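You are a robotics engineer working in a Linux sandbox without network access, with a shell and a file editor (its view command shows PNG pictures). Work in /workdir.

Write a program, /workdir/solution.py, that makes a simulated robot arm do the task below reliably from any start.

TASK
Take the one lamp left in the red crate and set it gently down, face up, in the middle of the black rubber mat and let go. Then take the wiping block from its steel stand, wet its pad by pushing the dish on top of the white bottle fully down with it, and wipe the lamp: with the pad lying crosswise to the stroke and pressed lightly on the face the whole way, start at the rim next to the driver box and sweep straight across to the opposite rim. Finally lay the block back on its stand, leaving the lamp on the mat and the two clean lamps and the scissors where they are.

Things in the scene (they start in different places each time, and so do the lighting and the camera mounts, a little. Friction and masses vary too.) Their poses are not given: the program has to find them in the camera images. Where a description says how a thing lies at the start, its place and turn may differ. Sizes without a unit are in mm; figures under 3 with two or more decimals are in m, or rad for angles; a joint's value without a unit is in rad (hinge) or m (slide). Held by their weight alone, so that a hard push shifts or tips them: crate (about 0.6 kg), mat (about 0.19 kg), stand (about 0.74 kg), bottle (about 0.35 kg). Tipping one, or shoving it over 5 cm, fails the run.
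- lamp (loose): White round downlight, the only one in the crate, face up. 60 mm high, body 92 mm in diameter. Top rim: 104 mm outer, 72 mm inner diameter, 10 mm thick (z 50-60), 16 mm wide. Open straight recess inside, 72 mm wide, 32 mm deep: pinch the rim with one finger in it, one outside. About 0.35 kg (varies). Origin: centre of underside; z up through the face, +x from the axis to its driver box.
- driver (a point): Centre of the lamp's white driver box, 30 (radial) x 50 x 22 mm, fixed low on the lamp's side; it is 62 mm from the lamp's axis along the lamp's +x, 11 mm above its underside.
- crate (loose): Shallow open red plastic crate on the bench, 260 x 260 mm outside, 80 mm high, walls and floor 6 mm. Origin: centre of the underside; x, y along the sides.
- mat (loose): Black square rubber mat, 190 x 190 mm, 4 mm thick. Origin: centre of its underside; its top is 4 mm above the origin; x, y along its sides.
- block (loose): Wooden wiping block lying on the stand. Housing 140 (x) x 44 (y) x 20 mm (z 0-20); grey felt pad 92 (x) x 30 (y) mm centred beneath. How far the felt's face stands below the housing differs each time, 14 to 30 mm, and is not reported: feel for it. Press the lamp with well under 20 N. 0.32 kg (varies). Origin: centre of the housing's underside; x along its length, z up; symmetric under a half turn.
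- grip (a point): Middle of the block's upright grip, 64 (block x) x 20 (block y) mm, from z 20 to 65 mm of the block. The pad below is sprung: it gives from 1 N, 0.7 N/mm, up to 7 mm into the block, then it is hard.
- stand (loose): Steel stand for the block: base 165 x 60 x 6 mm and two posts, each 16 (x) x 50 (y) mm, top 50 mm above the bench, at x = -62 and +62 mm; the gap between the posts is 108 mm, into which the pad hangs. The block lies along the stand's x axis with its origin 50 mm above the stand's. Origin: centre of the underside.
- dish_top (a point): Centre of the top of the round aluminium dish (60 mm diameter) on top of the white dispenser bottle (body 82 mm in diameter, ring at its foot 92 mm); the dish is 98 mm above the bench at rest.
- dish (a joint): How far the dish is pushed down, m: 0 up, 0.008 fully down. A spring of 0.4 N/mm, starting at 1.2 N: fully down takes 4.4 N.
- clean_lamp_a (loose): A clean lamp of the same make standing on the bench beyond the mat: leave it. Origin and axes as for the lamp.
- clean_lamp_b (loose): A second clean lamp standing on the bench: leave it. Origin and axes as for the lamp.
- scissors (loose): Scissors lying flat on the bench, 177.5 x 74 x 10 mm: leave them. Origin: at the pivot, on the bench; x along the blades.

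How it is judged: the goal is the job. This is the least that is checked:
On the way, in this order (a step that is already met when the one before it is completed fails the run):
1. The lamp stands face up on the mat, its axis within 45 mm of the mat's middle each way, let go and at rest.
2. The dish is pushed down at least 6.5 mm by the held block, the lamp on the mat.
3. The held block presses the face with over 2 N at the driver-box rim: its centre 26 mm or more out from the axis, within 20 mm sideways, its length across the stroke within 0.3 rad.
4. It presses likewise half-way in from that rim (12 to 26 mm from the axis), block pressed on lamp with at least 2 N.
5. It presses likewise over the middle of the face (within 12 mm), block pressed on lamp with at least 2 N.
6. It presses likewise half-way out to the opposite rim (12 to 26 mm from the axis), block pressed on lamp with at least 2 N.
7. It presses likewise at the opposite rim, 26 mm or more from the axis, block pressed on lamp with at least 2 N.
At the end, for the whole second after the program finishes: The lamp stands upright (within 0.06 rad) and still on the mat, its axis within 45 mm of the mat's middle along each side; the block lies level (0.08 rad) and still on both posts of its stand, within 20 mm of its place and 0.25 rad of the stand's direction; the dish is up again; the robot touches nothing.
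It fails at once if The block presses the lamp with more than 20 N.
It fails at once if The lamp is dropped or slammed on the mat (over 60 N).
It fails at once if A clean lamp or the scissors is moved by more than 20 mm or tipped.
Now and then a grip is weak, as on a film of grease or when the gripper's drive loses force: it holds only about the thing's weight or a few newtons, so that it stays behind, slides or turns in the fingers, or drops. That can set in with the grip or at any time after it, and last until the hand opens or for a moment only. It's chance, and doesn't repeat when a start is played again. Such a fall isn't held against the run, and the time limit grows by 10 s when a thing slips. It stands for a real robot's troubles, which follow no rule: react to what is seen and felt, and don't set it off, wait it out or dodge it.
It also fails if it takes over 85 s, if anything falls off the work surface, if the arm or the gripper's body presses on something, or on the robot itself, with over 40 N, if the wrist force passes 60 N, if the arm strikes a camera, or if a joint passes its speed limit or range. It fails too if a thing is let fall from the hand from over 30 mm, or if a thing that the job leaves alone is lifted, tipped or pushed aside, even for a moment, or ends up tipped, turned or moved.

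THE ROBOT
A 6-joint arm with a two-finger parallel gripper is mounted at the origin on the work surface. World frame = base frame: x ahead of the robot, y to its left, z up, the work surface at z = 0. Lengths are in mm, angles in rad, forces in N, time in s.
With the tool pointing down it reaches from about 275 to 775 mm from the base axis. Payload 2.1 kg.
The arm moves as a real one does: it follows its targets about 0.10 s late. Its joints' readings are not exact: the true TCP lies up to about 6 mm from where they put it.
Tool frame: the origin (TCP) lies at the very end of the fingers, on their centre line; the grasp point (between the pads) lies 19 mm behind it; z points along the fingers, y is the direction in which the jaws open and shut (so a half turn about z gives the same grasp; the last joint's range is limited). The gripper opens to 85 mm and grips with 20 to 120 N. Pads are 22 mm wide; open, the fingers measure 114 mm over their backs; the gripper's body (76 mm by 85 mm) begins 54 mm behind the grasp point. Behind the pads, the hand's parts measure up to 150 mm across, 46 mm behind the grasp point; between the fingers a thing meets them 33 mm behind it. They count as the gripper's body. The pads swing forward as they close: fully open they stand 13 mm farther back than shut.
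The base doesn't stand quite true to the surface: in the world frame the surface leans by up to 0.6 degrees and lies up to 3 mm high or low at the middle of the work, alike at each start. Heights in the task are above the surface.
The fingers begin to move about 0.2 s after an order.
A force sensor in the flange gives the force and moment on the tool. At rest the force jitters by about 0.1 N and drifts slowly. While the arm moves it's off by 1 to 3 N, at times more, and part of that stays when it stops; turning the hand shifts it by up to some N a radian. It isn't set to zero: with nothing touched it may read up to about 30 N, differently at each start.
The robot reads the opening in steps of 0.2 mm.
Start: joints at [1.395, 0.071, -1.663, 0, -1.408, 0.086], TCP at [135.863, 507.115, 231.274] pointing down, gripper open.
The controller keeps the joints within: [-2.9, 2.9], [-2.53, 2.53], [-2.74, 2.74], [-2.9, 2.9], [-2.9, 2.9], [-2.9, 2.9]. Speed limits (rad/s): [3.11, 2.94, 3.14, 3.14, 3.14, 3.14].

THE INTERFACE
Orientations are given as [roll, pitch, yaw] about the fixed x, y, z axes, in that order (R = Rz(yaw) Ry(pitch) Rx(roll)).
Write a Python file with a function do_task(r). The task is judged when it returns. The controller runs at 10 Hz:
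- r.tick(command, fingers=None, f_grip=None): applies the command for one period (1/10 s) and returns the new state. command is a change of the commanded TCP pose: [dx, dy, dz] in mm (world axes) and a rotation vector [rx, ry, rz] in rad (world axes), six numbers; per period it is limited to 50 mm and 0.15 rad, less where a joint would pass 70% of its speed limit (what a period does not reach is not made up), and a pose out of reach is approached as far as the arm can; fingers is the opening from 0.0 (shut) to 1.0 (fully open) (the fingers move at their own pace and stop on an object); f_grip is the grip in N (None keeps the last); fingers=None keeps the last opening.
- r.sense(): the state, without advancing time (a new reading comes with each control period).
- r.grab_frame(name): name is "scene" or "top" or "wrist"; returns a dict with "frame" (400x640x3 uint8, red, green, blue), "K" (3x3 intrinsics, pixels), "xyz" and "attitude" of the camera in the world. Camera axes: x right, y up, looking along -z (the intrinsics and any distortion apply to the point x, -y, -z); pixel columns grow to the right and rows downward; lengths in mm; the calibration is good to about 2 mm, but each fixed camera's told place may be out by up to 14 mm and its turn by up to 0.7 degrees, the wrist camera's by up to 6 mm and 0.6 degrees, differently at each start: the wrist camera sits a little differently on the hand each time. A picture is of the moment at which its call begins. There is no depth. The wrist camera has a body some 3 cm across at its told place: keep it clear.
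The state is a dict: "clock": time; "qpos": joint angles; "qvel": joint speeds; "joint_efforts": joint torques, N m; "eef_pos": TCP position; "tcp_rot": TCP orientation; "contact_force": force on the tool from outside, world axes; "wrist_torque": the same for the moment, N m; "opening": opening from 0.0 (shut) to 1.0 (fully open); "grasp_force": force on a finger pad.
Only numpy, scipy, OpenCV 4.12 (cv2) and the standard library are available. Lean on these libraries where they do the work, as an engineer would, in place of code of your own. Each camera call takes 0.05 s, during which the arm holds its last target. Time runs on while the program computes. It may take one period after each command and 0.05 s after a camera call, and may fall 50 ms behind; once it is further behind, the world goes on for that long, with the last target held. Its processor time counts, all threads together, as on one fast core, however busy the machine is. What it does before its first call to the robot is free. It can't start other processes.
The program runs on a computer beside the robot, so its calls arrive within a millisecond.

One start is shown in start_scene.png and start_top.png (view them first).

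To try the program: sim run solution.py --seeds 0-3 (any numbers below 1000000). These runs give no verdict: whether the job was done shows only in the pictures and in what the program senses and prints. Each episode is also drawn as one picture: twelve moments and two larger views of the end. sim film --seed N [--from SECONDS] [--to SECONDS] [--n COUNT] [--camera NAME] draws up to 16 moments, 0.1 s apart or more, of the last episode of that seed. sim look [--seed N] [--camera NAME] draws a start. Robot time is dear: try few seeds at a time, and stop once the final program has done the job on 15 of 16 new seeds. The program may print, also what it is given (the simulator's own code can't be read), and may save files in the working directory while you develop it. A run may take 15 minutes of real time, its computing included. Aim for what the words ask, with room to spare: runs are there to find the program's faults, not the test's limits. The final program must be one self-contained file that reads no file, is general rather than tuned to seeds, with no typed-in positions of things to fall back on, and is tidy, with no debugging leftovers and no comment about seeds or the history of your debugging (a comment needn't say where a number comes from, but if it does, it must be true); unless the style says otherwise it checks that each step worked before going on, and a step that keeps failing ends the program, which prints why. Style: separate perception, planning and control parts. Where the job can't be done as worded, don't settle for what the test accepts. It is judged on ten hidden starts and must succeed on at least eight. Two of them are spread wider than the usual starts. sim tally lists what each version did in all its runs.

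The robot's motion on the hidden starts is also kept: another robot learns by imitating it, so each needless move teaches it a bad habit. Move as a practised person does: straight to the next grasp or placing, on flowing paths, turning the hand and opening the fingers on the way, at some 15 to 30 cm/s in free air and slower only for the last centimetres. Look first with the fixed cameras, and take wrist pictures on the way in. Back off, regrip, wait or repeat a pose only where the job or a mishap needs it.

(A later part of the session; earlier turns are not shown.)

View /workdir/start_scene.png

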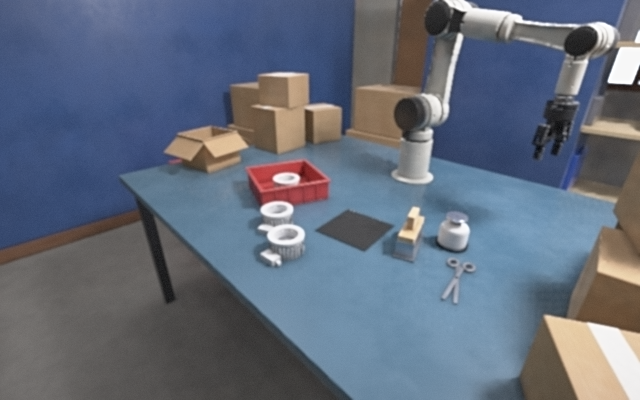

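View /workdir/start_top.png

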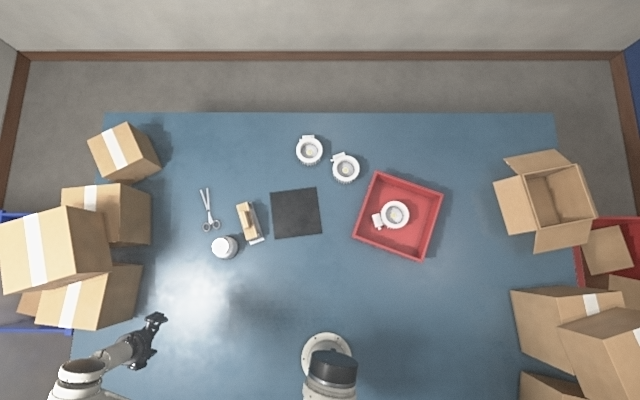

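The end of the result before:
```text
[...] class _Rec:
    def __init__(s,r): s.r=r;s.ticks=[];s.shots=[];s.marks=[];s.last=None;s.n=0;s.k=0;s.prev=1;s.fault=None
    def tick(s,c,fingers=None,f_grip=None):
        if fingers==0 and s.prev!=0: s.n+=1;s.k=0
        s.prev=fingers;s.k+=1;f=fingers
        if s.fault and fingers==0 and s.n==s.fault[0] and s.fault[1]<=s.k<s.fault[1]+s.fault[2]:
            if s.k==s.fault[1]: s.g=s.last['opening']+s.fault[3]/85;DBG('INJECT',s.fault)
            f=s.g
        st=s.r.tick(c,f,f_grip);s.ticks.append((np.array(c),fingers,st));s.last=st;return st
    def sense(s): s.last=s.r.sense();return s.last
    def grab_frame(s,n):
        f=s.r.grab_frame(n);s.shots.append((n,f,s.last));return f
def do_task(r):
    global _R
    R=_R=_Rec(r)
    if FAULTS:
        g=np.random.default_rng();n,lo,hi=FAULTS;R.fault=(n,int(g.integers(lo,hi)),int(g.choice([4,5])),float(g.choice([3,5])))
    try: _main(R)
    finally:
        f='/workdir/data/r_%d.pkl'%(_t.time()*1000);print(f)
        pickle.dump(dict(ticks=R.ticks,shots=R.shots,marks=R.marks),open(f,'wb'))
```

```bash
cd /workdir && sed -n 620,1130p solution.py
```

```bash
cd /workdir && sed -n 1130,1644p solution.py
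```

```bash
cd /workdir && mkdir -p data/b7 && mv data/r_*.pkl data/b7/ 2>/dev/null; sim run dev/x.py --seeds 35-37,126 2>&1 | tail -230
```

```text
def wood_blob(view, near):
    """Mask of the block-sized patch of wood nearest to `near`, or None."""
    wood = cv2.morphologyEx(is_wood(view.image).astype(np.uint8), cv2.MORPH_OPEN, np.ones((3, 3)))
    count, labels, stats, centres = cv2.connectedComponentsWithStats(wood)
    patches = []
    for label in range(1, count):
        place = view.back_project(centres[label], STAND_TOP)
        size = ((place - view.eye) @ view.matrix[2]) / view.intrinsics[0, 0]
        if 1500 < stats[label, cv2.CC_STAT_AREA] * size ** 2 < 22000:
            patches.append((np.linalg.norm((place - near)[:2]), label))
    return labels == min(patches)[1] if patches and min(patches)[0] < 260 else None


def block_silhouette(view, pose):
    mask = np.zeros(view.image.shape[:2], np.uint8)
    for box in BLOCK.solids:
        corners = view.project(transform(pose, box.corners)).clip(-2000, 2000)
        cv2.fillConvexPoly(mask, cv2.convexHull(np.int32(16 * corners)), 1, shift=4)
    return mask


def blob_moments(mask):
    """Centre, area and long direction of a mask, in pixels."""
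    m = cv2.moments(mask.astype(np.uint8), binaryImage=True)
    area, angle = max(m["m00"], 1), np.arctan2(2 * m["mu11"], m["mu20"] - m["mu02"]) / 2
    return np.array([m["m10"], m["m01"]]) / area, area, heading(angle)[:2]


def find_fallen_block(view, blob, bench):
    """Pose of the block, upright to toppled, that best explains a patch of wood, or None."""
    centre, area, direction = blob_moments(blob)
    middle = view.back_project(centre, STAND_TOP)
    along = view.back_project(centre + 10 * direction, STAND_TOP) - middle

    def overlap(pose):
        mask = block_silhouette(view, pose) > 0
        return np.count_nonzero(mask & blob) / np.count_nonzero(mask | blob)

    guesses = []
    for roll, pitch in product(np.radians(np.arange(-108, 109, 18)), (-0.65, -0.3, 0, 0.3, 0.65)):
        pose = (pose_from_angles(middle, (roll, pitch, np.arctan2(along[1], along[0])))
                @ make_pose((0, 0, -20)))
        for _ in range(2):
            at, size, lie = blob_moments(block_silhouette(view, pose))
            point = view.back_project(at, pose[2, 3])
            goal = view.eye + (view.back_project(centre, pose[2, 3]) - view.eye) * np.sqrt(size / area)
            twist = wrap(np.arctan2(*direction) - np.arctan2(*lie), np.pi)
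            pose = make_pose(goal, twist) @ make_pose(-point) @ pose
        guesses.append((overlap(pose), pose))
    fits = []
    for _, pose in sorted(guesses, key=lambda guess: -guess[0])[:12] + [guesses[len(guesses) // 2]]:
        pose = fit_pose(view, BLOCK, pose, (15, 15, 15, 0.3, 0.3, 0.3), (8, 5, 3))[0]
        pose, support = fit_pose(view, BLOCK_EDGES, pose, (2, 2, 2, 0.1, 0.03, 0.03), (3, 2))
        lowest = transform(pose, np.vstack([HOUSING.corners, GRIP.corners]))[:, 2].min()
        unlikely = max(0, bench - 6 - lowest) / 50 + (tilt_of(pose) > 2.1) + 0.06 * (tilt_of(pose) > 0.11)
        fits.append((overlap(pose) + 0.5 * support - unlikely, pose))
    score, pose = max(fits, key=lambda fit: fit[0])
    return pose if score > 1.05 else None


class BlockTracker:
    """Follows the block in the fingers by its grain and outline, from a picture at the grip.

    The pads leave it three ways to shift: along its length, up or down, and in pitch.
    """

    PIVOT = np.array([0.0, 0.0, 45.0])

    def __init__(self, view, grip):
        self.grip, self.shift = grip, np.zeros(3)
        faces = [np.mgrid[10:75:3.0, -25:26:1.5, 20:21], np.mgrid[32:33, -9:10:2.0, 21:65:1.5],
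                 np.mgrid[10:32:3.0, -9:10:1.0, GRIP_TOP:GRIP_TOP + 1]]
        towards_camera = [np.sign(grip[0, 0]), 1, 1]
        points = np.vstack([face.reshape(3, -1).T for face in faces]) * towards_camera
        pose = view.tool @ np.linalg.inv(grip)
        points = points[view.sees(BLOCK, pose, points)]
        self.on_wood = (np.abs(points[:, :2]) < (67, 19)).all(1)
        self.points = np.column_stack([points - self.PIVOT, np.ones(len(points))]).T
        pivot = pose @ make_pose(self.PIVOT)
        self.camera = view.matrix @ np.column_stack([pivot[:3, :3], pivot[:3, 3] - view.eye])
        self.sharp, self.blurred = (self.looks(self.features(view, blur), np.zeros((1, 3)))[0]
                                    for blur in (1.0, 2.5))

    @staticmethod
    def features(view, blur):
        light = np.log(view.image[..., 0].astype(np.float32) + 10)
        grain = cv2.GaussianBlur(light, (0, 0), blur) - cv2.GaussianBlur(light, (0, 0), 2.5 * blur)
        wood = cv2.GaussianBlur(is_wood(view.image).astype(np.float32), (0, 0), blur)
        return cv2.merge([np.tanh(grain / 0.02), wood])

    def looks(self, features, shifts):
        """Per shift, the features under the block's surface points as a unit vector."""
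        motions = np.tile(np.eye(4), (len(shifts), 1, 1))
        motions[:, :3, :3] = Rotation.from_euler("y", shifts[:, 2]).as_matrix()
        motions[:, [0, 2], 3] = shifts[:, :2]
        rays = (self.camera @ motions).astype(np.float32) @ self.points.astype(np.float32)
        seen = cv2.remap(features, rays[:, 0] / rays[:, 2], rays[:, 1] / rays[:, 2],
                         cv2.INTER_LINEAR)
        parts = [part - part.mean(1, keepdims=True)
                 for part in (seen[:, self.on_wood, 0], seen[:, :, 1])]
        return np.hstack([part / (np.linalg.norm(part, axis=1, keepdims=True) + 1e-6)
                          for part in parts]) / np.sqrt(2)

    def polish(self, features, shift):
        around = np.mgrid[-1:2, -1:2, -1:2].reshape(3, -1).T * [0.5, 1.0, 0.012]
        for size in (3, 2, 2, 2, 1, 1, 1, 0.5):
            scores = self.looks(features, shift + size * around) @ self.sharp
            shift = shift + size * around[scores.argmax()]
        return shift, scores.max()

    def update(self, view):
        """The tool's present pose in the block's frame, or None if the block isn't recognised."""
        features = self.features(view, 1.0)
        shift, score = self.polish(features, self.shift)
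        if score < 0.72:
            grid = np.mgrid[-8:9:4.0, -30:9:6.0, -0.54:0.55:0.06].reshape(3, -1).T
            scores = self.looks(self.features(view, 2.5), grid) @ self.blurred
            fits = [self.polish(features, grid[i]) for i in np.argsort(-scores)[:4]]
            shift, score = max(fits + [(shift, score)], key=lambda fit: fit[1])
        if score < 0.5:
            return None
        self.shift = shift
        motion = pose_from_angles(self.PIVOT + [shift[0], 0, shift[1]], (0, shift[2], 0))
        return make_pose(self.PIVOT) @ np.linalg.inv(motion) @ self.grip


class EdgeTracker:
    """Follows a thing in the fingers by its edges, from a picture at the grip."""

    def __init__(self, view, shape, grip):
        self.shape, self.grip, self.seen = shape, grip, grip
        pose, support = self.fit(view, 0, 0)
        if support > 0.5:
            self.seen = np.linalg.inv(pose) @ view.tool

    def fit(self, view, lean, slide):
        pinch = pose_from_angles((0, 0, slide - 18), (lean, 0, 0)) @ make_pose((0, 0, 18))
        return fit_pose(view, self.shape, view.tool @ pinch @ np.linalg.inv(self.seen), ANY_WAY)

    def update(self, view):
        """The tool's present pose in the thing's frame, or None if the thing isn't recognised."""
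        fits = [self.fit(view, 0, 0)]
        if fits[0][1] < 0.65:
            fits += [self.fit(view, lean, slide) for lean, slide
                     in ((0, 12), (0.2, 4), (-0.2, 4), (0.45, 8), (-0.45, 8))]
        pose, support = max(fits, key=lambda fit: fit[1])
        if support < 0.5:
            return None
        return self.grip @ np.linalg.inv(self.seen) @ np.linalg.inv(pose) @ view.tool


@dataclass(eq=False)
class Thing:
    name: str
    shape: Shape
    pose: np.ndarray
    seen_close: bool = False
    handled: bool = False

    @property
    def position(self):
        return self.pose[:3, 3]

    def share_in(self, view):
        """Share of the outline facing the camera that the view shows."""
        facing = self.shape.showing(transform(np.linalg.inv(self.pose), view.eye))
        return view.sees(self.shape, self.pose).sum() / max(facing.sum(), 1)


class Scene:
    """Where the things are: first from the fixed cameras, then from the wrist camera."""

    def __init__(self, top, side):
        crate = find_crate(top)
        lamp, bottle, clean_lamps = find_round_things(top, side, crate)
        self.crate, self.mat = Thing("crate", CRATE, crate), Thing("mat", MAT, find_mat(top))
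        self.lamp, self.block = Thing("lamp", RIM, lamp), Thing("block", BLOCK, find_block(top))
        self.bottle = Thing("bottle", BOTTLE, bottle)
        self.clean_lamps = [Thing("clean lamp", RIM, pose) for pose in clean_lamps]
        things = [self.crate, self.mat, self.lamp, self.block, self.bottle, *self.clean_lamps]
        self.surveyed = {thing: thing.pose for thing in things}
        self.offsets, self.bench = {}, FINGERTIP_LEAD
        self.rest = self.block.pose
        self.votes = driver_votes(top, lamp)

    @property
    def driver_turn(self):
        """Direction of the driver box in the lamp's frame, by all the pictures so far."""
        return DRIVER_TURNS[self.votes.argmax()]

    def place_anew(self, thing, pose):
        thing.pose, thing.seen_close = pose, True
        if thing is self.lamp:
            self.votes = np.zeros(len(DRIVER_TURNS))

    def refine(self, thing, view):
        """Fit a thing in a wrist picture; False if it isn't found about where it should be."""
        doubt = 10 if thing.seen_close else 20 if self.offsets else 36
        reach = int(doubt * view.intrinsics[0, 0] / np.linalg.norm(thing.position - view.eye))
        start = search_shift(view, thing.shape, thing.pose, reach + 2)
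        upright = tilt_of(start) < 0.01
        pose, support = fit_pose(view, thing.shape, start, LEVEL if upright else ANY_WAY)
        if thing is self.block and upright and not view.sees(HOUSING, pose, BLOCK_ENDS).all():
            # With one end hidden, the block's outline tells its direction but not its distance.
            sight = pose[:3, 3] + [0, 0, 20] - view.eye
            pose = make_pose(sight * (thing.position[2] - pose[2, 3]) / sight[2]) @ pose
        if support < 0.45:
            return False
        thing.pose, thing.seen_close = pose, True
        if thing is self.lamp:
            self.votes = 0.7 * self.votes + driver_votes(view, pose)
            if not self.block.handled and (not thing.handled or self.lamp_is_placed()):
                self.bench = pose[2, 3] - (MAT_TOP if thing.handled else CRATE_WALL)
        if not thing.handled:
            place = self.surveyed[thing][:3, 3]
            self.offsets[thing] = (place, pose[:3, 3] - place, np.linalg.norm(place - view.eye))
        self.correct_survey()
        return True

    def correct_survey(self):
        """Carry the top camera's error and the bench's height over to things not seen close."""
        places, offsets, ranges = map(np.array, zip(*self.offsets.values()))
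        for thing, pose in self.surveyed.items():
            if not thing.seen_close:
                apart = np.linalg.norm(places - pose[:3, 3], axis=1) + 50
                x, y, _ = np.average(offsets, 0, (apart * ranges) ** -2.0)
                thing.pose = make_pose((x, y, self.bench)) @ pose
        if not self.block.handled:
            self.rest = self.block.pose

    def lamp_is_placed(self):
        offset = transform(np.linalg.inv(self.mat.pose), self.lamp.position)
        return np.abs(offset[:2]).max() < 22 and abs(offset[2] - MAT_TOP) < 16 and tilt_of(self.lamp.pose) < 0.05

    def block_is_at_rest(self):
        offset = np.linalg.inv(self.rest) @ self.block.pose
        return ((np.abs(offset[:3, 3]) < (9, 9, 10)).all() and tilt_of(offset) < 0.06
                and abs(wrap(yaw_of(offset), np.pi)) < 0.12)


# --------------------------------------------------------------------------------------
# Planning
# --------------------------------------------------------------------------------------

TRAVEL_SPEED, LIFT_SPEED, TURN_SPEED, RAMP = 265.0, 180.0, 1.1, 0.4
CLEARANCE = 12.0
APPROACH_GAP = 46.0
WRIST_HEIGHT = 300.0
RIM_GRIP_HEIGHT, BLOCK_GRIP_HEIGHT = 35.0, 27.0
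WIPE_START, WIPE_END = 41.0, -39.0
POINT_DOWN = np.diag([1.0, -1.0, -1.0, 1.0])
UP = np.array([0.0, 0.0, 1.0, 0.0, 0.0, 0.0])
AS_MM = np.array([1.0, 1.0, 1.0, 60.0, 60.0, 60.0])


@dataclass
class Stroke:
    """A smooth change of the target [x, y, z, roll, pitch, yaw]. Strokes add up."""
    change: np.ndarray
    start: float
    duration: float

    @classmethod
    def at_speed(cls, change, speed, start=0.0):
        steady = max(np.linalg.norm(change[:3]) / speed, np.linalg.norm(change[3:]) / TURN_SPEED)
        return cls(change, start, steady + RAMP if steady > RAMP
                   else max(2 * np.sqrt(steady * RAMP), 2 * PERIOD))

    @property
    def end(self):
        return self.start + self.duration

    def delayed(self, time):
        return Stroke(self.change, self.start + time, self.duration)

    def progress(self, time):
        ramp = min(RAMP, self.duration / 2)

        def eased(t):
            inside = np.clip(t, 0, ramp)
            return (inside / 2 - ramp / (2 * np.pi) * np.sin(np.pi * inside / ramp)
                    + np.maximum(t - ramp, 0))

        return (eased(time - self.start) - eased(time - self.end + ramp)) / (self.duration - ramp)


def tool_at(target):
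    return pose_from_angles(target[:3], target[3:])


def target_for(tool):
    """A tool pose as [x, y, z, roll, pitch, yaw], yaw within the last joint's turn."""
    roll, pitch, yaw = Rotation.from_matrix(tool[:3, :3]).as_euler("xyz")
    bearing = np.arctan2(tool[1, 3], tool[0, 3])
    return np.array([*tool[:3, 3], roll % (2 * np.pi), pitch, bearing + wrap(yaw - bearing)])


def wrist_cost(tool, yaw):
    """How far the hand must turn from `yaw` to this pose; prohibitive near the joint's limit."""
    target = target_for(tool)
    twist = abs(target[5] - np.arctan2(target[1], target[0]))
    return abs(target[5] - yaw) + 20 * max(0.0, twist - 2.3)


def obstacles(scene, but):
    """(foot, radius, height) of what stands on the bench, without the thing `but`."""
    wall = square(CRATE_SIDE - CRATE_WALL, 0)[::2, :3]
    found = [(foot, 11.0, CRATE_HEIGHT) for foot in transform(scene.crate.pose, wall)]
    found += [(transform(scene.rest, (x, 0, -STAND_TOP)), 32.0, STAND_TOP) for x in (-52, 0, 52)]
    found.append((scene.bottle.position, 44.0, DISH_TOP))
    found += [(lamp.position, RIM_OUTER + 4, LAMP_HEIGHT)
              for lamp in (scene.lamp, *scene.clean_lamps) if lamp is not but]
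    if scene.block is not but:
        top = transform(scene.block.pose, np.vstack([HOUSING.corners, GRIP.corners]))[:, 2].max()
        found += [(transform(scene.block.pose, (x, 0, 30)) * [1, 1, 0], 35.0, top)
                  for x in (-40, 0, 40)]
    return found


def hand_points(gap):
    """Outermost points of the fingers, linkage, body and camera in the tool frame."""
    back = gap / 2 + FINGER_THICKNESS
    levels = ((11, back, 0), (11, back, -25), (14, back + 8, -45), (20, back + 18, -65),
              (38, 43, -73), (38, 43, -120))
    points = [(sx * x, sy * y, z) for x, y, z in levels for sx, sy in product((1, -1), repeat=2)]
    return np.array(points + [(100, 16, -130)], float)


def lamp_points(driver_turn):
    return np.vstack([circle(RIM_OUTER, z, 12)[:, :3] for z in (0, LAMP_HEIGHT)]
                     + [transform(make_pose((0, 0, 0), driver_turn), DRIVER.corners)])


def block_points(pad):
    return np.vstack([HOUSING.corners, GRIP.corners, Box((-46, -15, -pad), (46, 15, 0)).corners])


def intrusion(tool, gap, things, bench):
    """How far the hand, at this pose, reaches into the room kept round the bench and things."""
    points = transform(tool, hand_points(gap) + [0, 0, -FINGER_SWING * (gap / FULL_OPENING) ** 2])
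    feet, radii, heights = map(np.array, zip(*things))
    inside = radii + 6 - np.linalg.norm(points[:, None, :2] - feet[:, :2], axis=2)
    below = feet[:, 2] + heights + 6 - points[:, 2:]
    return max(0.0, np.minimum(inside, below).max(), bench + 3 - points[:, 2].min())


def plan_traverse(start, goal):
    """The level part of a flight: straight, unless it must bow out round the robot's base."""
    across = Stroke.at_speed((goal - start) * (1 - UP), TRAVEL_SPEED)
    times = np.linspace(0, across.duration, 48)
    path = start[:2] + across.progress(times)[:, None] * across.change[:2]
    radii = np.linalg.norm(path, axis=1)
    nearest, strokes = radii.argmin(), [across]
    bow = min(NEAREST_REACH + 25, radii[0], radii[-1]) - radii[nearest]
    if bow > 3:
        out, when = np.r_[bow * path[nearest] / radii[nearest], 0, 0, 0, 0], times[nearest]
        strokes += [Stroke(out, 0.0, when), Stroke(-out, when, across.duration - when)]
    return strokes, times


def safe_heights(path, load, things):
    """Per target on a path, the least TCP height at which `load` clears the things."""
    points = load @ Rotation.from_euler("xyz", path[:, 3:]).as_matrix().transpose(0, 2, 1)
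    heights = CLEARANCE - points[..., 2].min(1)
    for foot, radius, height in things:
        near = np.linalg.norm(path[:, None, :2] + points[..., :2] - foot[:2], axis=2) < radius + 26
        if near.any():
            needed = foot[2] + height + CLEARANCE - points[..., 2]
            heights = np.maximum(heights, np.where(near, needed, 0).max(1))
    return heights


def plan_flight(start, goal, load, things, rise, drop, slack, cruise=0.0):
    """Lift, traverse and descent, overlapping as far as the obstacles allow.

    The hand keeps within `slack` of the upright through the start for the first `rise`
    and of that through the goal for the last `drop`, and traverses at `cruise` or higher.
    `load` are the points in the tool frame that must clear the `things`.
    """
    traverse, times = plan_traverse(start, goal)
    duration = times[-1]
    path = start + sum(s.progress(times)[:, None] * s.change for s in traverse)
    free = np.min([np.linalg.norm((path - end) * AS_MM * (1 - UP), axis=1)
                   for end in (start, goal)], axis=0) > slack
    if not free.any():
        return traverse + [Stroke.at_speed((goal - start) * UP, LIFT_SPEED, duration / 2)]
    times = times[free]
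    floor = safe_heights(path[free], load, things).clip(min(start[2] + rise, goal[2] + drop))
    floor[-1] = max(floor[-1], goal[2] + drop)
    if rise:
        floor[0] = max(floor[0], start[2] + rise)
    cruise = max(cruise, floor.max() + 4)

    def clears(delay, *strokes):
        climbed = sum(s.progress(times + delay) * s.change[2] for s in strokes)
        return (start[2] + climbed >= floor).all()

    climb, delay = (cruise - start[2]) * UP, 0.0
    lift = Stroke.at_speed(climb, LIFT_SPEED) if climb[2] > 0 else Stroke(climb, 0.0, duration)
    while not clears(delay, lift):
        delay += PERIOD / 2
    last = max(delay + duration, lift.end)
    sink = Stroke.at_speed((goal[2] - cruise) * UP, LIFT_SPEED, last)
    while (sink.start >= PERIOD / 2 and sink.end - PERIOD / 2 >= last
           and clears(delay, lift, sink.delayed(-PERIOD / 2))):
        sink = sink.delayed(-PERIOD / 2)
    return [lift, sink] + [stroke.delayed(delay) for stroke in traverse]


def rim_grip(angle, turn, slant):
    """Tool pose in the lamp's frame that pinches the rim in the direction `angle`."""
    pinch = pose_from_angles(RIM_MIDDLE * heading(angle) + [0, 0, LAMP_HEIGHT - 5], (slant, 0, angle))
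    return pinch @ make_pose((0, 0, RIM_GRIP_HEIGHT - LAMP_HEIGHT + 5), turn) @ POINT_DOWN


def slant_cost(tool):
    """Grows with the hand's slant, and steeply as that puts the wrist out of reach."""
    wrist = np.linalg.norm(transform(tool, (0, 0, -WRIST_HEIGHT))[:2])
    return (2 * tilt_of(tool @ POINT_DOWN) ** 2
            + 0.03 * max(0.0, NEAREST_REACH - wrist, wrist - FARTHEST_REACH + 40))


def choose_rim_grip(scene, next_yaw):
    """Pinch the rim near the driver box, where the hand has room."""
    lamp, things = scene.lamp.pose, obstacles(scene, scene.lamp)

    def cost(angle, turn, slant):
        tool = lamp @ rim_grip(angle, turn, slant)
        return (abs(angle - scene.driver_turn) + 2 * abs(slant) + wrist_cost(tool, next_yaw)
                + slant_cost(tool) + 0.4 * intrusion(tool, APPROACH_GAP, things, scene.bench))

    slants = (0.0,) if tilt_of(lamp) < 0.7 else (0.0, 0.35, -0.35)
    angles = scene.driver_turn + np.radians(np.arange(-180, 180, 30))
    options = product(angles, (np.pi / 2, -np.pi / 2), slants)
    return rim_grip(*min(options, key=lambda option: cost(*option)))


def pinches_ends(grip):
    return abs(grip[0, 1]) > 0.7


def choose_block_grip(scene, yaw):
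    """Pinch the grip's sides, or, when the block has toppled, its ends from a slant."""
    block, turns = scene.block.pose, (0, np.pi)
    if tilt_of(block) < 0.6:
        return min((make_pose((0, 0, BLOCK_GRIP_HEIGHT), turn) @ POINT_DOWN for turn in turns),
                   key=lambda grip: wrist_cost(block @ grip, yaw))
    things = obstacles(scene, scene.block)

    def cost(grip):
        return (slant_cost(block @ grip) + slant_cost(choose_rest(scene, grip, yaw) @ grip)
                + 0.4 * intrusion(block @ grip, FULL_OPENING, things, scene.bench)
                + 0.3 * wrist_cost(block @ grip, yaw))

    return min((pose_from_angles((0, 0, 46), (roll, 0, 0)) @ make_pose((0, 0, -16), turn + np.pi / 2)
                @ POINT_DOWN for roll in np.radians(np.arange(-65, 66, 10)) for turn in turns), key=cost)


def choose_rest(scene, grip, yaw):
    """The block's pose on its stand, whichever way round is the lesser turn."""
    return min((scene.rest @ make_pose((0, 0, 0), turn) for turn in (0, np.pi)),
               key=lambda pose: wrist_cost(pose @ grip, yaw))


def choose_lamp_turn(scene, grip, block_yaw, hand_yaw):
    """Yaw for the lamp on the mat that lets the block wipe it without being turned."""
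    return min((block_yaw + side * np.pi / 2 - scene.driver_turn for side in (1, -1)),
               key=lambda yaw: wrist_cost(make_pose(scene.mat.position, yaw) @ grip, hand_yaw))


def stroke_frame(scene):
    """The lamp's pose with its x axis towards the driver box."""
    return scene.lamp.pose @ make_pose((0, 0, 0), scene.driver_turn)


def choose_wipe_turn(frame, grip, hand_yaw):
    """The block's yaw in the stroke's frame: crosswise, either way round."""
    return min((np.pi / 2, -np.pi / 2),
               key=lambda turn: wrist_cost(frame @ make_pose((0, 0, 0), turn) @ grip, hand_yaw))


# --------------------------------------------------------------------------------------
# Control
# --------------------------------------------------------------------------------------

BUMP_FORCE, EMPTY_GAP = 14.0, 6.0


class Arm:
    """Plays strokes at the controller's rate and keeps watch on force and grip."""

    def __init__(self, robot):
        self.robot, self.state = robot, robot.sense()
        self.target = target_for(self.tool)
        self.time, self.strokes, self.left_contact = 0.0, [], 0.0
        self.fingers, self.grip_force = 1.0, None
        self.held_gap, self.wary, self.weak_ticks = None, False, 0
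        self.free_forces = []

    @property
    def tool(self):
        return pose_from_angles(self.state["eef_pos"], self.state["tcp_rot"])

    @property
    def height(self):
        return self.state["eef_pos"][2]

    @property
    def gap(self):
        return self.state["opening"] * FULL_OPENING
```

```text

    @property
    def lift(self):
        return self.state["contact_force"][2]

    @property
    def to_go(self):
        """What the running strokes have yet to add to the target."""
        return sum(((1 - s.progress(self.time)) * s.change for s in self.strokes), np.zeros(6))

    @property
    def time_to_go(self):
        return max((s.end - self.time for s in self.strokes), default=0.0)

    def usual_force(self):
        """The force read lately in free air with the present load: the zero for what is felt."""
        return np.median(self.free_forces[-15:] or [self.state["contact_force"]], axis=0)

    def play(self, strokes):
        self.strokes += [stroke.delayed(self.time) for stroke in strokes]

    def steer_to(self, goal):
        """Bend the running strokes so that they end at `goal`."""
        change = goal - self.target - self.to_go
        sideways = max((s.end - self.time for s in self.strokes if s.change[:2].any()), default=0)
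        for part, time in ((1 - UP, sideways), (UP, self.time_to_go)):
            least = Stroke.at_speed(change * part, LIFT_SPEED / 2).duration
            self.play([Stroke(change * part, 0.0, max(least, time))])

    def step(self, sink=0.0):
        """One period along the strokes, and down at `sink` mm/s on top of them."""
        before, now = self.target, self.time + PERIOD
        self.target = before - sink * PERIOD * UP + sum(
            (s.progress(now) - s.progress(self.time)) * s.change for s in self.strokes)
        self.time, self.strokes = now, [s for s in self.strokes if s.end > now + 1e-6]
        turn = (Rotation.from_euler("xyz", self.target[3:])
                * Rotation.from_euler("xyz", before[3:]).inv())
        self.state = self.robot.tick([*(self.target - before)[:3], *turn.as_rotvec()],
                                     self.fingers, self.grip_force)
        self.watch_grip()

    def watch_grip(self):
        """A lost thing is always reported; a failing grip once, while the arm is wary."""
        if self.held_gap is None:
            return
        weak = self.state["grasp_force"] < self.grip_force / 2
        self.weak_ticks = self.weak_ticks + 1 if weak else 0
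        if self.gap < EMPTY_GAP:
            self.held_gap = None
            raise Mishap("it left the fingers")
        if self.wary and (self.weak_ticks > 2 or abs(self.gap - self.held_gap) > 2.5):
            self.wary = False
            raise Mishap("the grip gave way")

    def glide(self):
        """One period through what should be free air."""
        self.step()
        if self.time < self.left_contact:
            return
        self.free_forces.append(self.state["contact_force"])
        if np.linalg.norm(self.free_forces[-1] - self.usual_force()) > BUMP_FORCE:
            self.strokes = []
            self.play([Stroke(2 * (target_for(self.tool) - self.target), 0.0, PERIOD)])
            self.step()
            raise Mishap("the hand ran into something")

    def finish(self, but=0.0):
        """Play the strokes until only `but` seconds of them are left."""
        while self.time_to_go > but + 1e-6:
            self.glide()

    def settle(self):
        """Come to rest and take up any motion that the controller left out."""
        self.finish()
        self.step()
        if np.abs((target_for(self.tool) - self.target) * AS_MM).max() > 6:
            self.step()
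            self.step()
            self.target = target_for(self.tool)

    def brake(self):
        """Replace the strokes by a quick stop."""
        ahead = sum(((s.progress(self.time + PERIOD) - s.progress(self.time)) * s.change
                     for s in self.strokes), np.zeros(6))
        self.strokes = []
        self.play([Stroke(0.45 * ahead, 0.0, PERIOD), Stroke(0.15 * ahead, PERIOD, PERIOD)])

    def set_gap(self, gap):
        self.fingers = gap / FULL_OPENING

    def close(self, force, width):
        """Shut the fingers as the last stroke ends, on something about `width` wide."""
        self.finish(but=PERIOD)
        self.fingers, self.grip_force = 0.0, force
        for tick in range(12):
            before = self.gap
            self.step()
            if tick > 2 and (self.state["grasp_force"] > force / 2 or before - self.gap < 0.3):
                break
        self.free_forces, self.left_contact = [], self.time + 3.5 * PERIOD
        if abs(self.gap - width) > 8:
            raise Mishap(f"the fingers shut to {self.gap:.0f} mm instead of {width:.0f}")
        self.held_gap, self.wary, self.weak_ticks = self.gap, True, 0

    def release(self, gap):
        self.held_gap, self.free_forces, before = None, [], self.gap
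        self.set_gap(gap)
        for _ in range(10):
            self.step()
            if self.gap > min(before + 8, gap - 2):
                return
        raise Failure("the fingers don't open")

    def touch_down(self, travel, speed, force):
        """Creep on from the running descent until `force` is felt; False if it never is."""
        self.wary = False
        zero, lowest = self.usual_force()[2], (self.target + self.to_go)[2] - travel
        while self.target[2] > lowest:
            slow = self.time_to_go < 2.5 * PERIOD
            self.step(sink=speed if slow else 0.0)
            if self.lift - zero > (force if slow else force + 4):
                ease = np.clip(self.height - self.target[2] - 0.8, 0, 20)
                self.strokes = []
                self.play([Stroke(ease * UP, 0.0, PERIOD)])
                return True
        return False

    def press_home(self, travel):
        """Push down through springs to their hard stop, slowing as the force grows.

        Returns how far the springs gave before the stop, or 0 if there was none.
        """
        self.finish(but=3 * PERIOD)
        zero, lowest = self.usual_force()[2], (self.target + self.to_go)[2] - travel
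        force, untouched = 0.0, self.height
        while force < 7.5 and self.target[2] > lowest:
            self.step(sink=np.interp(force, (1.2, 3.0, 5.0), (32.0, 20.0, 8.0)))
            force = self.lift - zero
            if force < 1.6:
                untouched = self.height
        self.strokes, self.left_contact = [], self.time + 3.5 * PERIOD
        return untouched - self.height if force >= 7.5 else 0.0

    def press_lightly(self, force, travel):
        """Sink until the pad's spring carries `force`; returns the force zero, or None."""
        self.finish(but=2 * PERIOD)
        lowest = (self.target + self.to_go)[2] - travel
        readings, levels = [self.usual_force()[2]] * 3, []
        while len(levels) < 3:
            if self.target[2] < lowest:
                return None
            self.step(sink=6.0 if levels else 15.0)
            felt = self.lift - np.median(readings)
            if felt > 7:
                levels = [self.height + 3] * 3
            elif felt > 1.1:
                levels.append(self.height - (force - felt) / PAD_STIFFNESS)
            else:
                levels = []
                readings += [] if self.strokes else [self.lift]
        self.strokes = []
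        self.play([Stroke((np.mean(levels) - self.target[2]) * UP, 0.0, 2 * PERIOD)])
        while self.strokes:
            self.step()
        return np.median(readings)

    def sweep(self, change, speed, force, zero):
        """A level stroke that keeps the pad's force; returns the forces felt on the way."""
        self.step()
        self.play([Stroke.at_speed(change, speed)])
        felt = [self.lift - zero]
        while self.strokes:
            error = force - np.mean(felt[-3:])
            self.step(sink=-20.0 if felt[-1] > 9 else np.clip(1.5 * error, -4, 4))
            felt.append(self.lift - zero)
        self.left_contact = self.time + 3.5 * PERIOD
        return np.array(felt)


# --------------------------------------------------------------------------------------
# Task
# --------------------------------------------------------------------------------------

GRIP_FORCE, WIPE_FORCE, WIPE_SPEED = 80.0, 4.3, 65.0
ATTEMPTS = 5
SEARCH_HEIGHT, STEEPEST_SLANT = 200.0, 1.2


class Job:
    def __init__(self, robot):
        self.eyes = Eyes(robot)
        self.scene = Scene(self.eyes.fixed("top"), self.eyes.fixed("scene"))
        self.arm = Arm(robot)
        self.held, self.grip, self.tracker = None, None, None
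        self.slipped = False
        self.pad = PAD_LONGEST
        self.wet = self.wiped = False

    def run(self):
        scene = self.scene
        self.persist(self.move_lamp, scene.lamp, "the lamp is on the mat")
        self.persist(self.use_block, scene.block, "the block is back on its stand")
        if not scene.lamp_is_placed():
            self.persist(self.move_lamp, scene.lamp, "the lamp is on the mat again")

    def persist(self, step, thing, outcome):
        """Run a step; after a mishap, get hold of the situation and run it again."""
        trouble = None
        for _ in range(ATTEMPTS):
            try:
                if trouble:
                    self.recover(thing)
                step()
                return self.say(outcome)
            except Mishap as mishap:
                trouble = f"{thing.name}: {mishap}"
                self.say(trouble)
                self.arm.brake()
        raise Failure(f"gave up after {ATTEMPTS} tries; {trouble}")

    def say(self, text):
        print(f"{self.arm.state['clock']:5.1f} s  {text}")

    # Looking

    def picture(self):
        return self.eyes.wrist(self.arm.gap)

    def in_view(self, thing, share):
        return thing.share_in(self.eyes.wrist_at(self.arm.tool, self.arm.gap)) > share

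    def check_hold(self, background=None):
        """See whether the held thing has shifted in the fingers, and refine what is behind it."""
        view = self.picture()
        grip = self.tracker.update(view)
        slide = np.inf if grip is None else np.linalg.norm((grip - self.grip)[:3, 3])
        turn = np.inf if grip is None else turn_between(grip, self.grip)
        if slide > 4 or turn > 0.05:
            self.slipped = True
            self.grip = self.grip if grip is None else grip
        if self.arm.wary and (slide > 11 or turn > 0.15):
            self.arm.wary = False
            raise Mishap("it slipped in the fingers")
        view.occluders.append((view.tool @ np.linalg.inv(self.grip), self.held.shape.solids))
        if background and background.share_in(view) > 0.35:
            self.scene.refine(background, view)

    # Moving

    def load(self):
        """Points of the hand and of what it holds, in the tool frame."""
        hand = hand_points(max(self.arm.gap, self.arm.fingers * FULL_OPENING))
        if self.held is None:
            return hand
        points = (lamp_points(self.scene.driver_turn) if self.held is self.scene.lamp
                  else block_points(self.pad))
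        return np.vstack([hand, transform(np.linalg.inv(self.grip), points)])

    def fly(self, tool, rise, drop, slack=6.0, cruise=0.0):
        if not NEAREST_REACH - 25 < np.linalg.norm(tool[:2, 3]) < FARTHEST_REACH:
            raise Failure("the next pose is out of the arm's reach")
        if tilt_of(tool @ POINT_DOWN) > STEEPEST_SLANT:
            raise Failure("the thing lies so that the hand can't get at it")
        arm = self.arm
        arm.play(plan_flight(arm.target + arm.to_go, target_for(tool), self.load(),
                             obstacles(self.scene, self.held), rise, drop, slack, cruise))

    def reach_for(self, thing, grip, glance):
        """Fly to a grip, correcting it from wrist pictures; `glance` looks out on the way."""
        arm, sighted = self.arm, False
        self.fly(thing.pose @ grip, 0.0, 55.0, 10.0, (thing.pose @ grip)[2, 3] + 85)
        while True:
            arm.glide()
            sideways = np.linalg.norm(arm.to_go[:2])
            if sideways < 30 and arm.to_go[2] > -78 and (arm.height > arm.target[2] or not arm.strokes):
                break
            if glance and glance():
                glance = None
            elif not sighted and sideways < 180 and self.in_view(thing, 0.7):
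                sighted = self.scene.refine(thing, self.picture())
            else:
                continue
            arm.steer_to(target_for(thing.pose @ grip))
        if not self.scene.refine(thing, self.picture()) and not sighted:
            raise Mishap("it isn't where it was seen")
        goal = target_for(thing.pose @ grip)
        if np.linalg.norm((goal - arm.target - arm.to_go)[:2]) > 8:
            arm.brake()
            self.fly(thing.pose @ grip, 0.0, 30.0)
        else:
            arm.steer_to(goal)

    def reach_aslant(self, thing, grip):
        """Come up to a leaning thing along the fingers, with a look from close by."""
        self.fly(thing.pose @ grip @ make_pose((0, 0, -65)), 0.0, 20.0)
        self.arm.settle()
        self.scene.refine(thing, self.picture())
        for depth, speed in ((-35, LIFT_SPEED), (0, 45.0)):
            goal = target_for(thing.pose @ grip @ make_pose((0, 0, depth)))
            self.arm.finish(but=2 * PERIOD)
            self.arm.play([Stroke.at_speed(goal - self.arm.target - self.arm.to_go, speed)])

    def take(self, thing, grip, width, glance=None):
        arm = self.arm
        arm.set_gap(min(FULL_OPENING, max(APPROACH_GAP, width + 25)))
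        if tilt_of(thing.pose) < 0.08:
            self.reach_for(thing, grip, glance)
        else:
            self.reach_aslant(thing, grip)
        arm.close(GRIP_FORCE, width)
        self.held, thing.handled, self.slipped = thing, True, False
        self.grip = np.linalg.inv(thing.pose) @ tool_at(arm.target)
        if thing is self.scene.block and not pinches_ends(grip):
            self.tracker = BlockTracker(self.picture(), self.grip)
        else:
            shape = WHOLE_LAMP if thing is self.scene.lamp else BLOCK
            self.tracker = EdgeTracker(self.picture(), shape, self.grip)

    def carry(self, place, rise, drop, slack=6.0, leaving=None, nearing=None):
        """Fly the held thing towards `place()`, the tool's goal, watching it in the fingers.

        `leaving` and `nearing` are things to refine in the first and the second picture.
        """
        arm, clear = self.arm, self.arm.height + 0.6 * rise
        self.fly(place(), rise, drop, slack)
        while arm.height < clear and arm.time_to_go > 1.2:
            arm.glide()
        if rise:
            self.check_hold(leaving)
        arm.finish(but=0.9)
        self.check_hold(nearing)
        arm.steer_to(target_for(place()))

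    def let_go(self, touched):
        if not touched:
            raise Mishap("nothing was felt under it")
        self.held.pose = levelled(self.arm.tool @ np.linalg.inv(self.grip))
        self.held = None
        self.arm.release(min(FULL_OPENING, max(APPROACH_GAP, self.arm.gap + 25)))

    # The lamp

    def block_yaw(self):
        bearing = np.arctan2(self.scene.rest[1, 3], self.scene.rest[0, 3])
        return bearing + wrap(yaw_of(self.scene.rest) - bearing, np.pi)

    def move_lamp(self):
        scene = self.scene
        lamp, mat = scene.lamp, scene.mat
        if lamp.handled and scene.lamp_is_placed():
            return
        self.take(lamp, choose_rim_grip(scene, self.block_yaw()), RIM_OUTER - RIM_INNER,
                  glance=lambda: mat.seen_close or (self.in_view(mat, 0.6)
                                                    and scene.refine(mat, self.picture())))
        in_crate = np.abs(transform(np.linalg.inv(scene.crate.pose), lamp.position)[:2]).max() < 100
        self.lamp_base = MAT_TOP + (lamp.position[2] - CRATE_WALL
                                    if in_crate and tilt_of(lamp.pose) < 0.01 else scene.bench)
        self.set_lamp_down(CRATE_HEIGHT if in_crate else 30.0)
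        if not scene.lamp_is_placed():
            raise Mishap("it came down off the middle of the mat")

    def set_lamp_down(self, rise, spot=None):
        """Set the held lamp down in the middle of the mat, or else at `spot`."""
        scene, arm = self.scene, self.arm
        grip = self.tracker.grip
        yaw = choose_lamp_turn(scene, grip, self.block_yaw(), arm.target[5])

        def place():
            tool = (make_pose((*scene.mat.position[:2], self.lamp_base), yaw)
                    if spot is None else spot) @ grip
            sag = (tool @ np.linalg.inv(grip))[2, 3] - transform(
                tool @ np.linalg.inv(self.grip), lamp_points(scene.driver_turn))[:, 2].min()
            return raised(tool, max(sag, 0) + (8.0 if self.slipped or scene.lamp.pose[2, 2] < 0.99 else 4.0))

        self.carry(place, rise, 15.0, 10.0, nearing=scene.mat)
        if max(tilt_of(scene.lamp.pose), tilt_of(arm.tool @ np.linalg.inv(self.grip))) < 0.12:
            self.let_go(arm.touch_down(40, 6.0, 2.6))
        else:
            self.let_go(arm.touch_down(70, 12.0, 7.0))
            self.search(scene.lamp)

    # The block

    def use_block(self):
        scene = self.scene
        while not (self.wiped and scene.block_is_at_rest()):
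            grip = choose_block_grip(scene, self.arm.target[5])
            self.take(scene.block, grip, GRIP_LENGTH if pinches_ends(grip) else GRIP_WIDTH,
                      glance=None if scene.block.handled else self.glance_at_lamp)
            rise = PAD_LONGEST + 6
            if not pinches_ends(grip):
                if not self.wet:
                    self.wet_pad(rise)
                    rise = DISH_TRAVEL + PAD_TRAVEL + 7
                if not self.wiped:
                    self.wipe(rise)
                    rise = PAD_TRAVEL + 6
            self.lay_block_down(rise)
            if self.wiped and not scene.block_is_at_rest():
                raise Mishap("it lies askew on its stand")

    def glance_at_lamp(self):
        """On the way up from the lamp, see that it stands where it was put."""
        scene = self.scene
        if self.arm.height < LAMP_HEIGHT + 25:
            return False
        if self.in_view(scene.lamp, 0.3) and not (scene.refine(scene.lamp, self.picture())
                                                  and scene.lamp_is_placed()):
            self.arm.brake()
            self.search(scene.lamp)
            self.persist(self.move_lamp, scene.lamp, "the lamp is on the mat")
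            raise Mishap("the lamp had to be seen to first")
        return True

    def wet_pad(self, rise):
        arm, bottle = self.arm, self.scene.bottle
        yaw = yaw_of(arm.tool @ np.linalg.inv(self.grip))
        above = [0, 0, DISH_TOP + self.pad + 7]
        self.carry(lambda: make_pose(bottle.position + above, yaw) @ self.grip, rise, 4.0)
        give = arm.press_home(PAD_LONGEST - PAD_SHORTEST + DISH_TRAVEL + PAD_TRAVEL + 20)
        underside = (arm.tool @ np.linalg.inv(self.grip))[2, 3] - bottle.position[2]
        pad = underside - (DISH_TOP - DISH_TRAVEL - PAD_TRAVEL)
        if give < DISH_TRAVEL + 1 or not PAD_SHORTEST - 11 < pad < PAD_LONGEST + 11:
            raise Mishap("the dish wasn't felt to go down")
        self.wet, self.pad = True, pad
        self.say(f"the dish is pushed home: it and the pad gave {give:.0f} mm; "
                 f"the pad stands out {pad:.0f} mm")

    def wipe(self, rise):
        arm, scene, lamp = self.arm, self.scene, self.scene.lamp
        turn = choose_wipe_turn(stroke_frame(scene), self.grip, arm.target[5])
        # The pad was gauged on the dish; the farther off that is, the more the bench's lean counts.
        margin = 6 + 0.018 * np.linalg.norm(lamp.position - scene.bottle.position)
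        start = make_pose((WIPE_START, 0, LAMP_HEIGHT + self.pad + margin), turn)
        self.carry(lambda: stroke_frame(scene) @ start @ self.grip, rise, 8.0, nearing=lamp)
        zero = arm.press_lightly(WIPE_FORCE, 2 * margin + 12)
        if zero is None:
            raise Mishap("the lamp wasn't felt under the pad")
        stroke = (WIPE_END - WIPE_START) * stroke_frame(scene)[:3, 0]
        felt = arm.sweep(np.r_[stroke, 0, 0, 0], WIPE_SPEED, WIPE_FORCE, zero)
        steady = np.convolve(felt, np.ones(3) / 3, "valid")
        if steady.min() < 2.4:
            raise Mishap("the pad lost its pressure during the stroke")
        self.wiped = True
        self.say(f"the lamp is wiped with {steady.min():.1f} to {steady.max():.1f} N")

    def lay_block_down(self, rise):
        arm, scene = self.arm, self.scene
        rest = choose_rest(scene, self.grip, arm.target[5])
        unsure = tilt_of(scene.block.pose) > 0.01 or not scene.block_is_at_rest()
        arm.wary = False
        self.carry(lambda: raised(rest, 8.0 if self.slipped or unsure else 3.5) @ self.grip,
                   rise, self.pad + 6, 3.0, leaving=scene.lamp)
        self.let_go(arm.touch_down(36, 7.0, 2.6))
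        arm.play([Stroke.at_speed(65 * UP, LIFT_SPEED)])
        arm.finish()
        if not scene.refine(scene.block, self.picture()):
            self.search(scene.block)

    # Mishaps

    def recover(self, thing):
        """Put down what is still held, and find out how the thing now lies."""
        arm, scene = self.arm, self.scene
        arm.wary, arm.left_contact = False, arm.time + 6 * PERIOD
        while arm.strokes:
            arm.step()
        if arm.held_gap is None:
            if self.held:
                thing.pose, self.held = levelled(arm.tool @ np.linalg.inv(self.grip)), None
                thing.pose[2, 3] = min(thing.pose[2, 3], scene.bench + STAND_TOP)
            arm.release(max(APPROACH_GAP, arm.fingers * FULL_OPENING, min(arm.gap + 20, FULL_OPENING)))
            return self.search(thing)
        self.slipped = True
        self.check_hold()
        moved = np.linalg.norm((arm.tool - thing.pose @ self.tracker.grip)[:2, 3])
        if thing is scene.block:
            self.lay_block_down(0.0 if moved < 3 else 20.0)
        elif moved < 25 and tilt_of(thing.pose) < 0.01:
            self.set_lamp_down(0.0, thing.pose)
        else:
            self.set_lamp_down(15.0)

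    def search(self, thing):
        """Rise over where the thing was last known and find it with the wrist camera."""
        arm, scene = self.arm, self.scene
        near, yaw = thing.position.copy(), arm.target[5]
        for aside in (35.0, 35.0, -65.0, 130.0, 35.0):
            spot = near[:2] - aside * heading(yaw)[:2]
            radius = np.linalg.norm(spot)
            spot *= np.clip(radius, NEAREST_REACH + 20, FARTHEST_REACH - 60) / radius
            self.fly(make_pose((*spot, SEARCH_HEIGHT), yaw) @ POINT_DOWN,
                     np.clip(SEARCH_HEIGHT - 10 - arm.target[2], 0.0, 50.0), 0.0)
            arm.settle()
            view = self.picture()
            if thing is scene.lamp:
                pose = find_fallen_lamp(view, near, scene.clean_lamps)
            else:
                blob = wood_blob(view, near)
                pose = None if blob is None else find_fallen_block(view, blob, scene.bench)
                if blob is not None:
                    near = view.back_project(blob_moments(blob)[0], STAND_TOP)
            if pose is not None:
                scene.place_anew(thing, levelled(pose) if tilt_of(pose) < 0.11 else pose)
                near = pose[:3, 3]
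                if thing.share_in(view) > 0.85 and scene.refine(thing, view):
                    return
        raise Failure(f"the {thing.name} can't be found lying so that it can be taken up")


def do_task(r):
    try:
        Job(r).run()
    except Failure as failure:
        print(f"Stopped: {failure}")
```

```text
seed 35: ran (23.92 s, 0.07 s of it while the program computed)
  peaks (forces smoothed over 0.04 s; joint_speed as a share of its limit): {'wrist_N': 13.74, 'joint_speed': 0.29}
  printed:
         0.8 look mat [521.7 153.4   3.4] [2.7 2.1 3.4] 1.00 0.61
         3.6 look lamp [ 548.  -350.5   13.4] [-4.4 -1.8  3.6] 0.98 1.00
         4.1 look lamp [ 546.4 -350.3   12.8] [-1.6  0.2 -0.6] 0.91 1.00
         5.8 edge track [ 0.3 -0.4 -0.3] 0.54 0.66
         7.2 edge track [ 1.1  0.6 -1.9] 1.05 0.68
         7.2 look mat [517.3 149.3   2.4] [-4.4 -4.2 -1. ] 1.00 0.43
      9.2 s  the lamp is on the mat
         9.8 look lamp [517.  148.7   9. ] [-0.5 -0.5 -0.9] 0.87 0.62
         11.0 look block [346.1 403.9  55. ] [ 4.4 -0.8  0. ] 0.97 0.61
         12.4 track [0. 0. 0.] 0.97
         12.7 track [0. 0. 0.] 0.97
     14.7 s  the dish is pushed home: it and the pad gave 15 mm; the pad stands out 22 mm
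         15.1 track [0. 0. 0.] 0.96
         15.4 track [0. 0. 0.] 0.95
         15.4 look lamp [518.5 148.3   8. ] [ 1.5 -0.4 -1. ] 0.88 1.00
         17.3 driver 52.88 -16.49 -1.86
         17.3 squeeze 2.39 9.50
     19.1 s  the lamp is wiped with 3.9 to 4.9 N
         19.4 track [-0.5  1.   0. ] 0.92
         19.4 look lamp [516.8 148.3   6.8] [-1.8  0.1 -1.2] 0.78 0.42
         20.1 track [0. 0. 0.] 0.96
         22.6 look block [348.2 403.5  56.4] [ 1.5 -0.5  0. ] 0.81 0.75
     22.6 s  the block is back on its stand
    /workdir/data/r_1799219699032.pkl
seed 36: ran (22.22 s, 0.07 s of it while the program computed)
  peaks (forces smoothed over 0.04 s; joint_speed as a share of its limit): {'wrist_N': 12.32, 'joint_speed': 0.33}
  printed:
         1.7 look mat [533.4  -6.2   4.8] [4.9 5.6 4.8] 1.00 0.74
         3.8 look lamp [ 517.2 -328.9   12.7] [-2.9 -3.   2.9] 0.98 0.49
         5.5 edge track [-1.  -0.  -0.2] 1.10 0.87
         6.4 edge track [-1.1 -0.3 -0.3] 1.25 0.89
         6.4 look mat [532.6  -9.7   4.2] [-0.8 -3.4 -0.6] 0.93 0.73
      8.1 s  the lamp is on the mat
         8.7 look lamp [532.   -9.1   9.9] [-0.8  0.5 -1.9] 0.94 0.55
         8.8 look block [538.1 180.4  55.9] [-1.4  2.2  0. ] 0.75 0.87
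         9.2 look block [541.3 181.2  55.9] [3.2 0.8 0. ] 0.93 0.77
         10.5 track [0. 0. 0.] 0.99
         10.8 track [0. 0. 0.] 0.99
     13.0 s  the dish is pushed home: it and the pad gave 15 mm; the pad stands out 18 mm
         13.4 track [0. 0. 0.] 0.99
         13.9 track [0. 0. 0.] 0.99
         13.9 look lamp [534.4  -9.    9.9] [2.4 0.1 0. ] 0.97 1.00
         15.9 driver 65.50 1.40 1.80
         15.9 squeeze 1.10 11.89
     17.7 s  the lamp is wiped with 4.0 to 4.5 N
         18.0 track [0.5 1.5 0. ] 0.93
         18.5 track [ 0.5  1.  -0.3] 0.95
         20.9 look block [538.8 180.1  57.2] [-3.  -1.1  0. ] 0.82 0.71
     20.9 s  the block is back on its stand
    /workdir/data/r_1799219695158.pkl
seed 37: ran (23.2 s)
  peaks (forces smoothed over 0.04 s; joint_speed as a share of its limit): {'wrist_N': 33.52, 'joint_speed': 0.28}
  printed:
         1.4 look mat [446.7 -32.4   7.7] [-4.2  3.6  7.7] 0.98 0.66
         3.1 look lamp [ 418.2 -275.8   12.9] [-3.9 -7.7  3.1] 0.89 1.00
         3.6 look lamp [ 416.3 -275.2   10.4] [-1.9  0.5 -2.4] 0.93 0.73
         5.3 edge track [ 0.1 -1.4  1.4] 0.72 0.92
         6.3 edge track [-0.5 -1.8 -4.6] 1.55 0.82
         6.3 look mat [443.8 -40.7   3.6] [-2.9 -8.3 -4. ] 0.95 0.54
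      7.5 s  the lamp is on the mat
         8.0 look lamp [442.8 -40.6   8.8] [ 0.1 -0.5 -5.4] 0.86 0.47
         8.6 look block [665.6 138.2  54.8] [0.  1.6 0. ] 0.75 0.78
         9.2 look block [667.3 137.   54.8] [ 1.7 -1.2  0. ] 0.91 0.79
         10.6 track [0. 0. 0.] 0.99
         10.9 track [0. 0. 0.] 0.98
     13.1 s  the dish is pushed home: it and the pad gave 15 mm; the pad stands out 15 mm
         13.4 track [0. 0. 0.] 0.96
         14.4 track [ 0.5 -1.  -0.3] 0.94
         14.4 look lamp [444.6 -42.    9.2] [ 1.8 -1.4  0.3] 0.86 0.76
         16.6 driver 43.19 -2.42 -1.70
         16.6 squeeze 4.48 12.63
     18.4 s  the lamp is wiped with 3.4 to 4.3 N
         18.8 track [-0.2  0.5  0.3] 0.88
         18.8 look lamp [443.9 -41.3   8.9] [-0.7  0.7 -0.2] 0.93 0.38
         19.4 track [ 0.2 -0.5  0. ] 0.94
         21.9 look block [664.4 137.3  56.4] [-3.3 -0.1  0. ] 0.82 0.72
     21.9 s  the block is back on its stand
    /workdir/data/r_1799219696911.pkl
seed 126: ran (23.1 s)
  peaks (forces smoothed over 0.04 s; joint_speed as a share of its limit): {'wrist_N': 14.36, 'joint_speed': 0.28}
  printed:
         1.1 look mat [469.5  62.2   5.9] [3.9 4.4 5.9] 1.00 0.64
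         2.9 look lamp [ 551.3 -188.    15.8] [-3.6 -5.2  6. ] 0.95 0.92
         3.5 look lamp [ 549.  -188.3   11.2] [-2.3 -0.3 -4.6] 0.96 0.96
         5.2 edge track [-0.4 -0.5 -0.1] 0.72 0.68
         6.1 edge track [-0.2 -0.2 -0.8] 0.68 0.56
         6.1 look mat [463.3  58.2   2.5] [-6.2 -4.  -3.4] 0.84 0.49
      8.1 s  the lamp is on the mat
         8.7 look lamp [462.5  58.6  10.1] [-0.9  0.4  1.3] 0.84 0.45
         9.2 look block [559.4 361.6  53.5] [ 1.3  4.1 -2.6] 0.75 0.99
         9.8 look block [561.8 360.9  53.5] [ 2.4 -0.7  0. ] 0.99 0.77
         11.2 track [0. 0. 0.] 0.99
         11.5 track [0. 0. 0.] 0.99
     13.7 s  the dish is pushed home: it and the pad gave 17 mm; the pad stands out 19 mm
         14.1 track [0. 0. 0.] 0.98
         14.6 track [0.2 0.5 0. ] 0.95
         14.6 look lamp [465.8  55.7  10.5] [ 3.2 -2.9  0.4] 0.92 1.00
         16.6 driver 43.11 -10.93 -1.41
         16.6 squeeze 2.45 10.23
     18.4 s  the lamp is wiped with 3.4 to 4.6 N
         18.6 track [0.8 2.  0.3] 0.93
         18.6 look lamp [463.4  57.4  10.4] [-2.3  1.7 -0. ] 0.98 0.41
         19.4 track [0.2 0.5 0. ] 0.96
         21.8 look block [560.2 360.5  55. ] [-1.9 -1.   0. ] 0.81 0.72
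     21.8 s  the block is back on its stand
    /workdir/data/r_1799219703184.pkl
seed 35 drawn, picture: /workdir/pics/film_89_35.png
seed 36 drawn, picture: /workdir/pics/film_89_36.png
seed 37 drawn, picture: /workdir/pics/film_89_37.png
seed 126 drawn, picture: /workdir/pics/film_89_126.png
4 run
```

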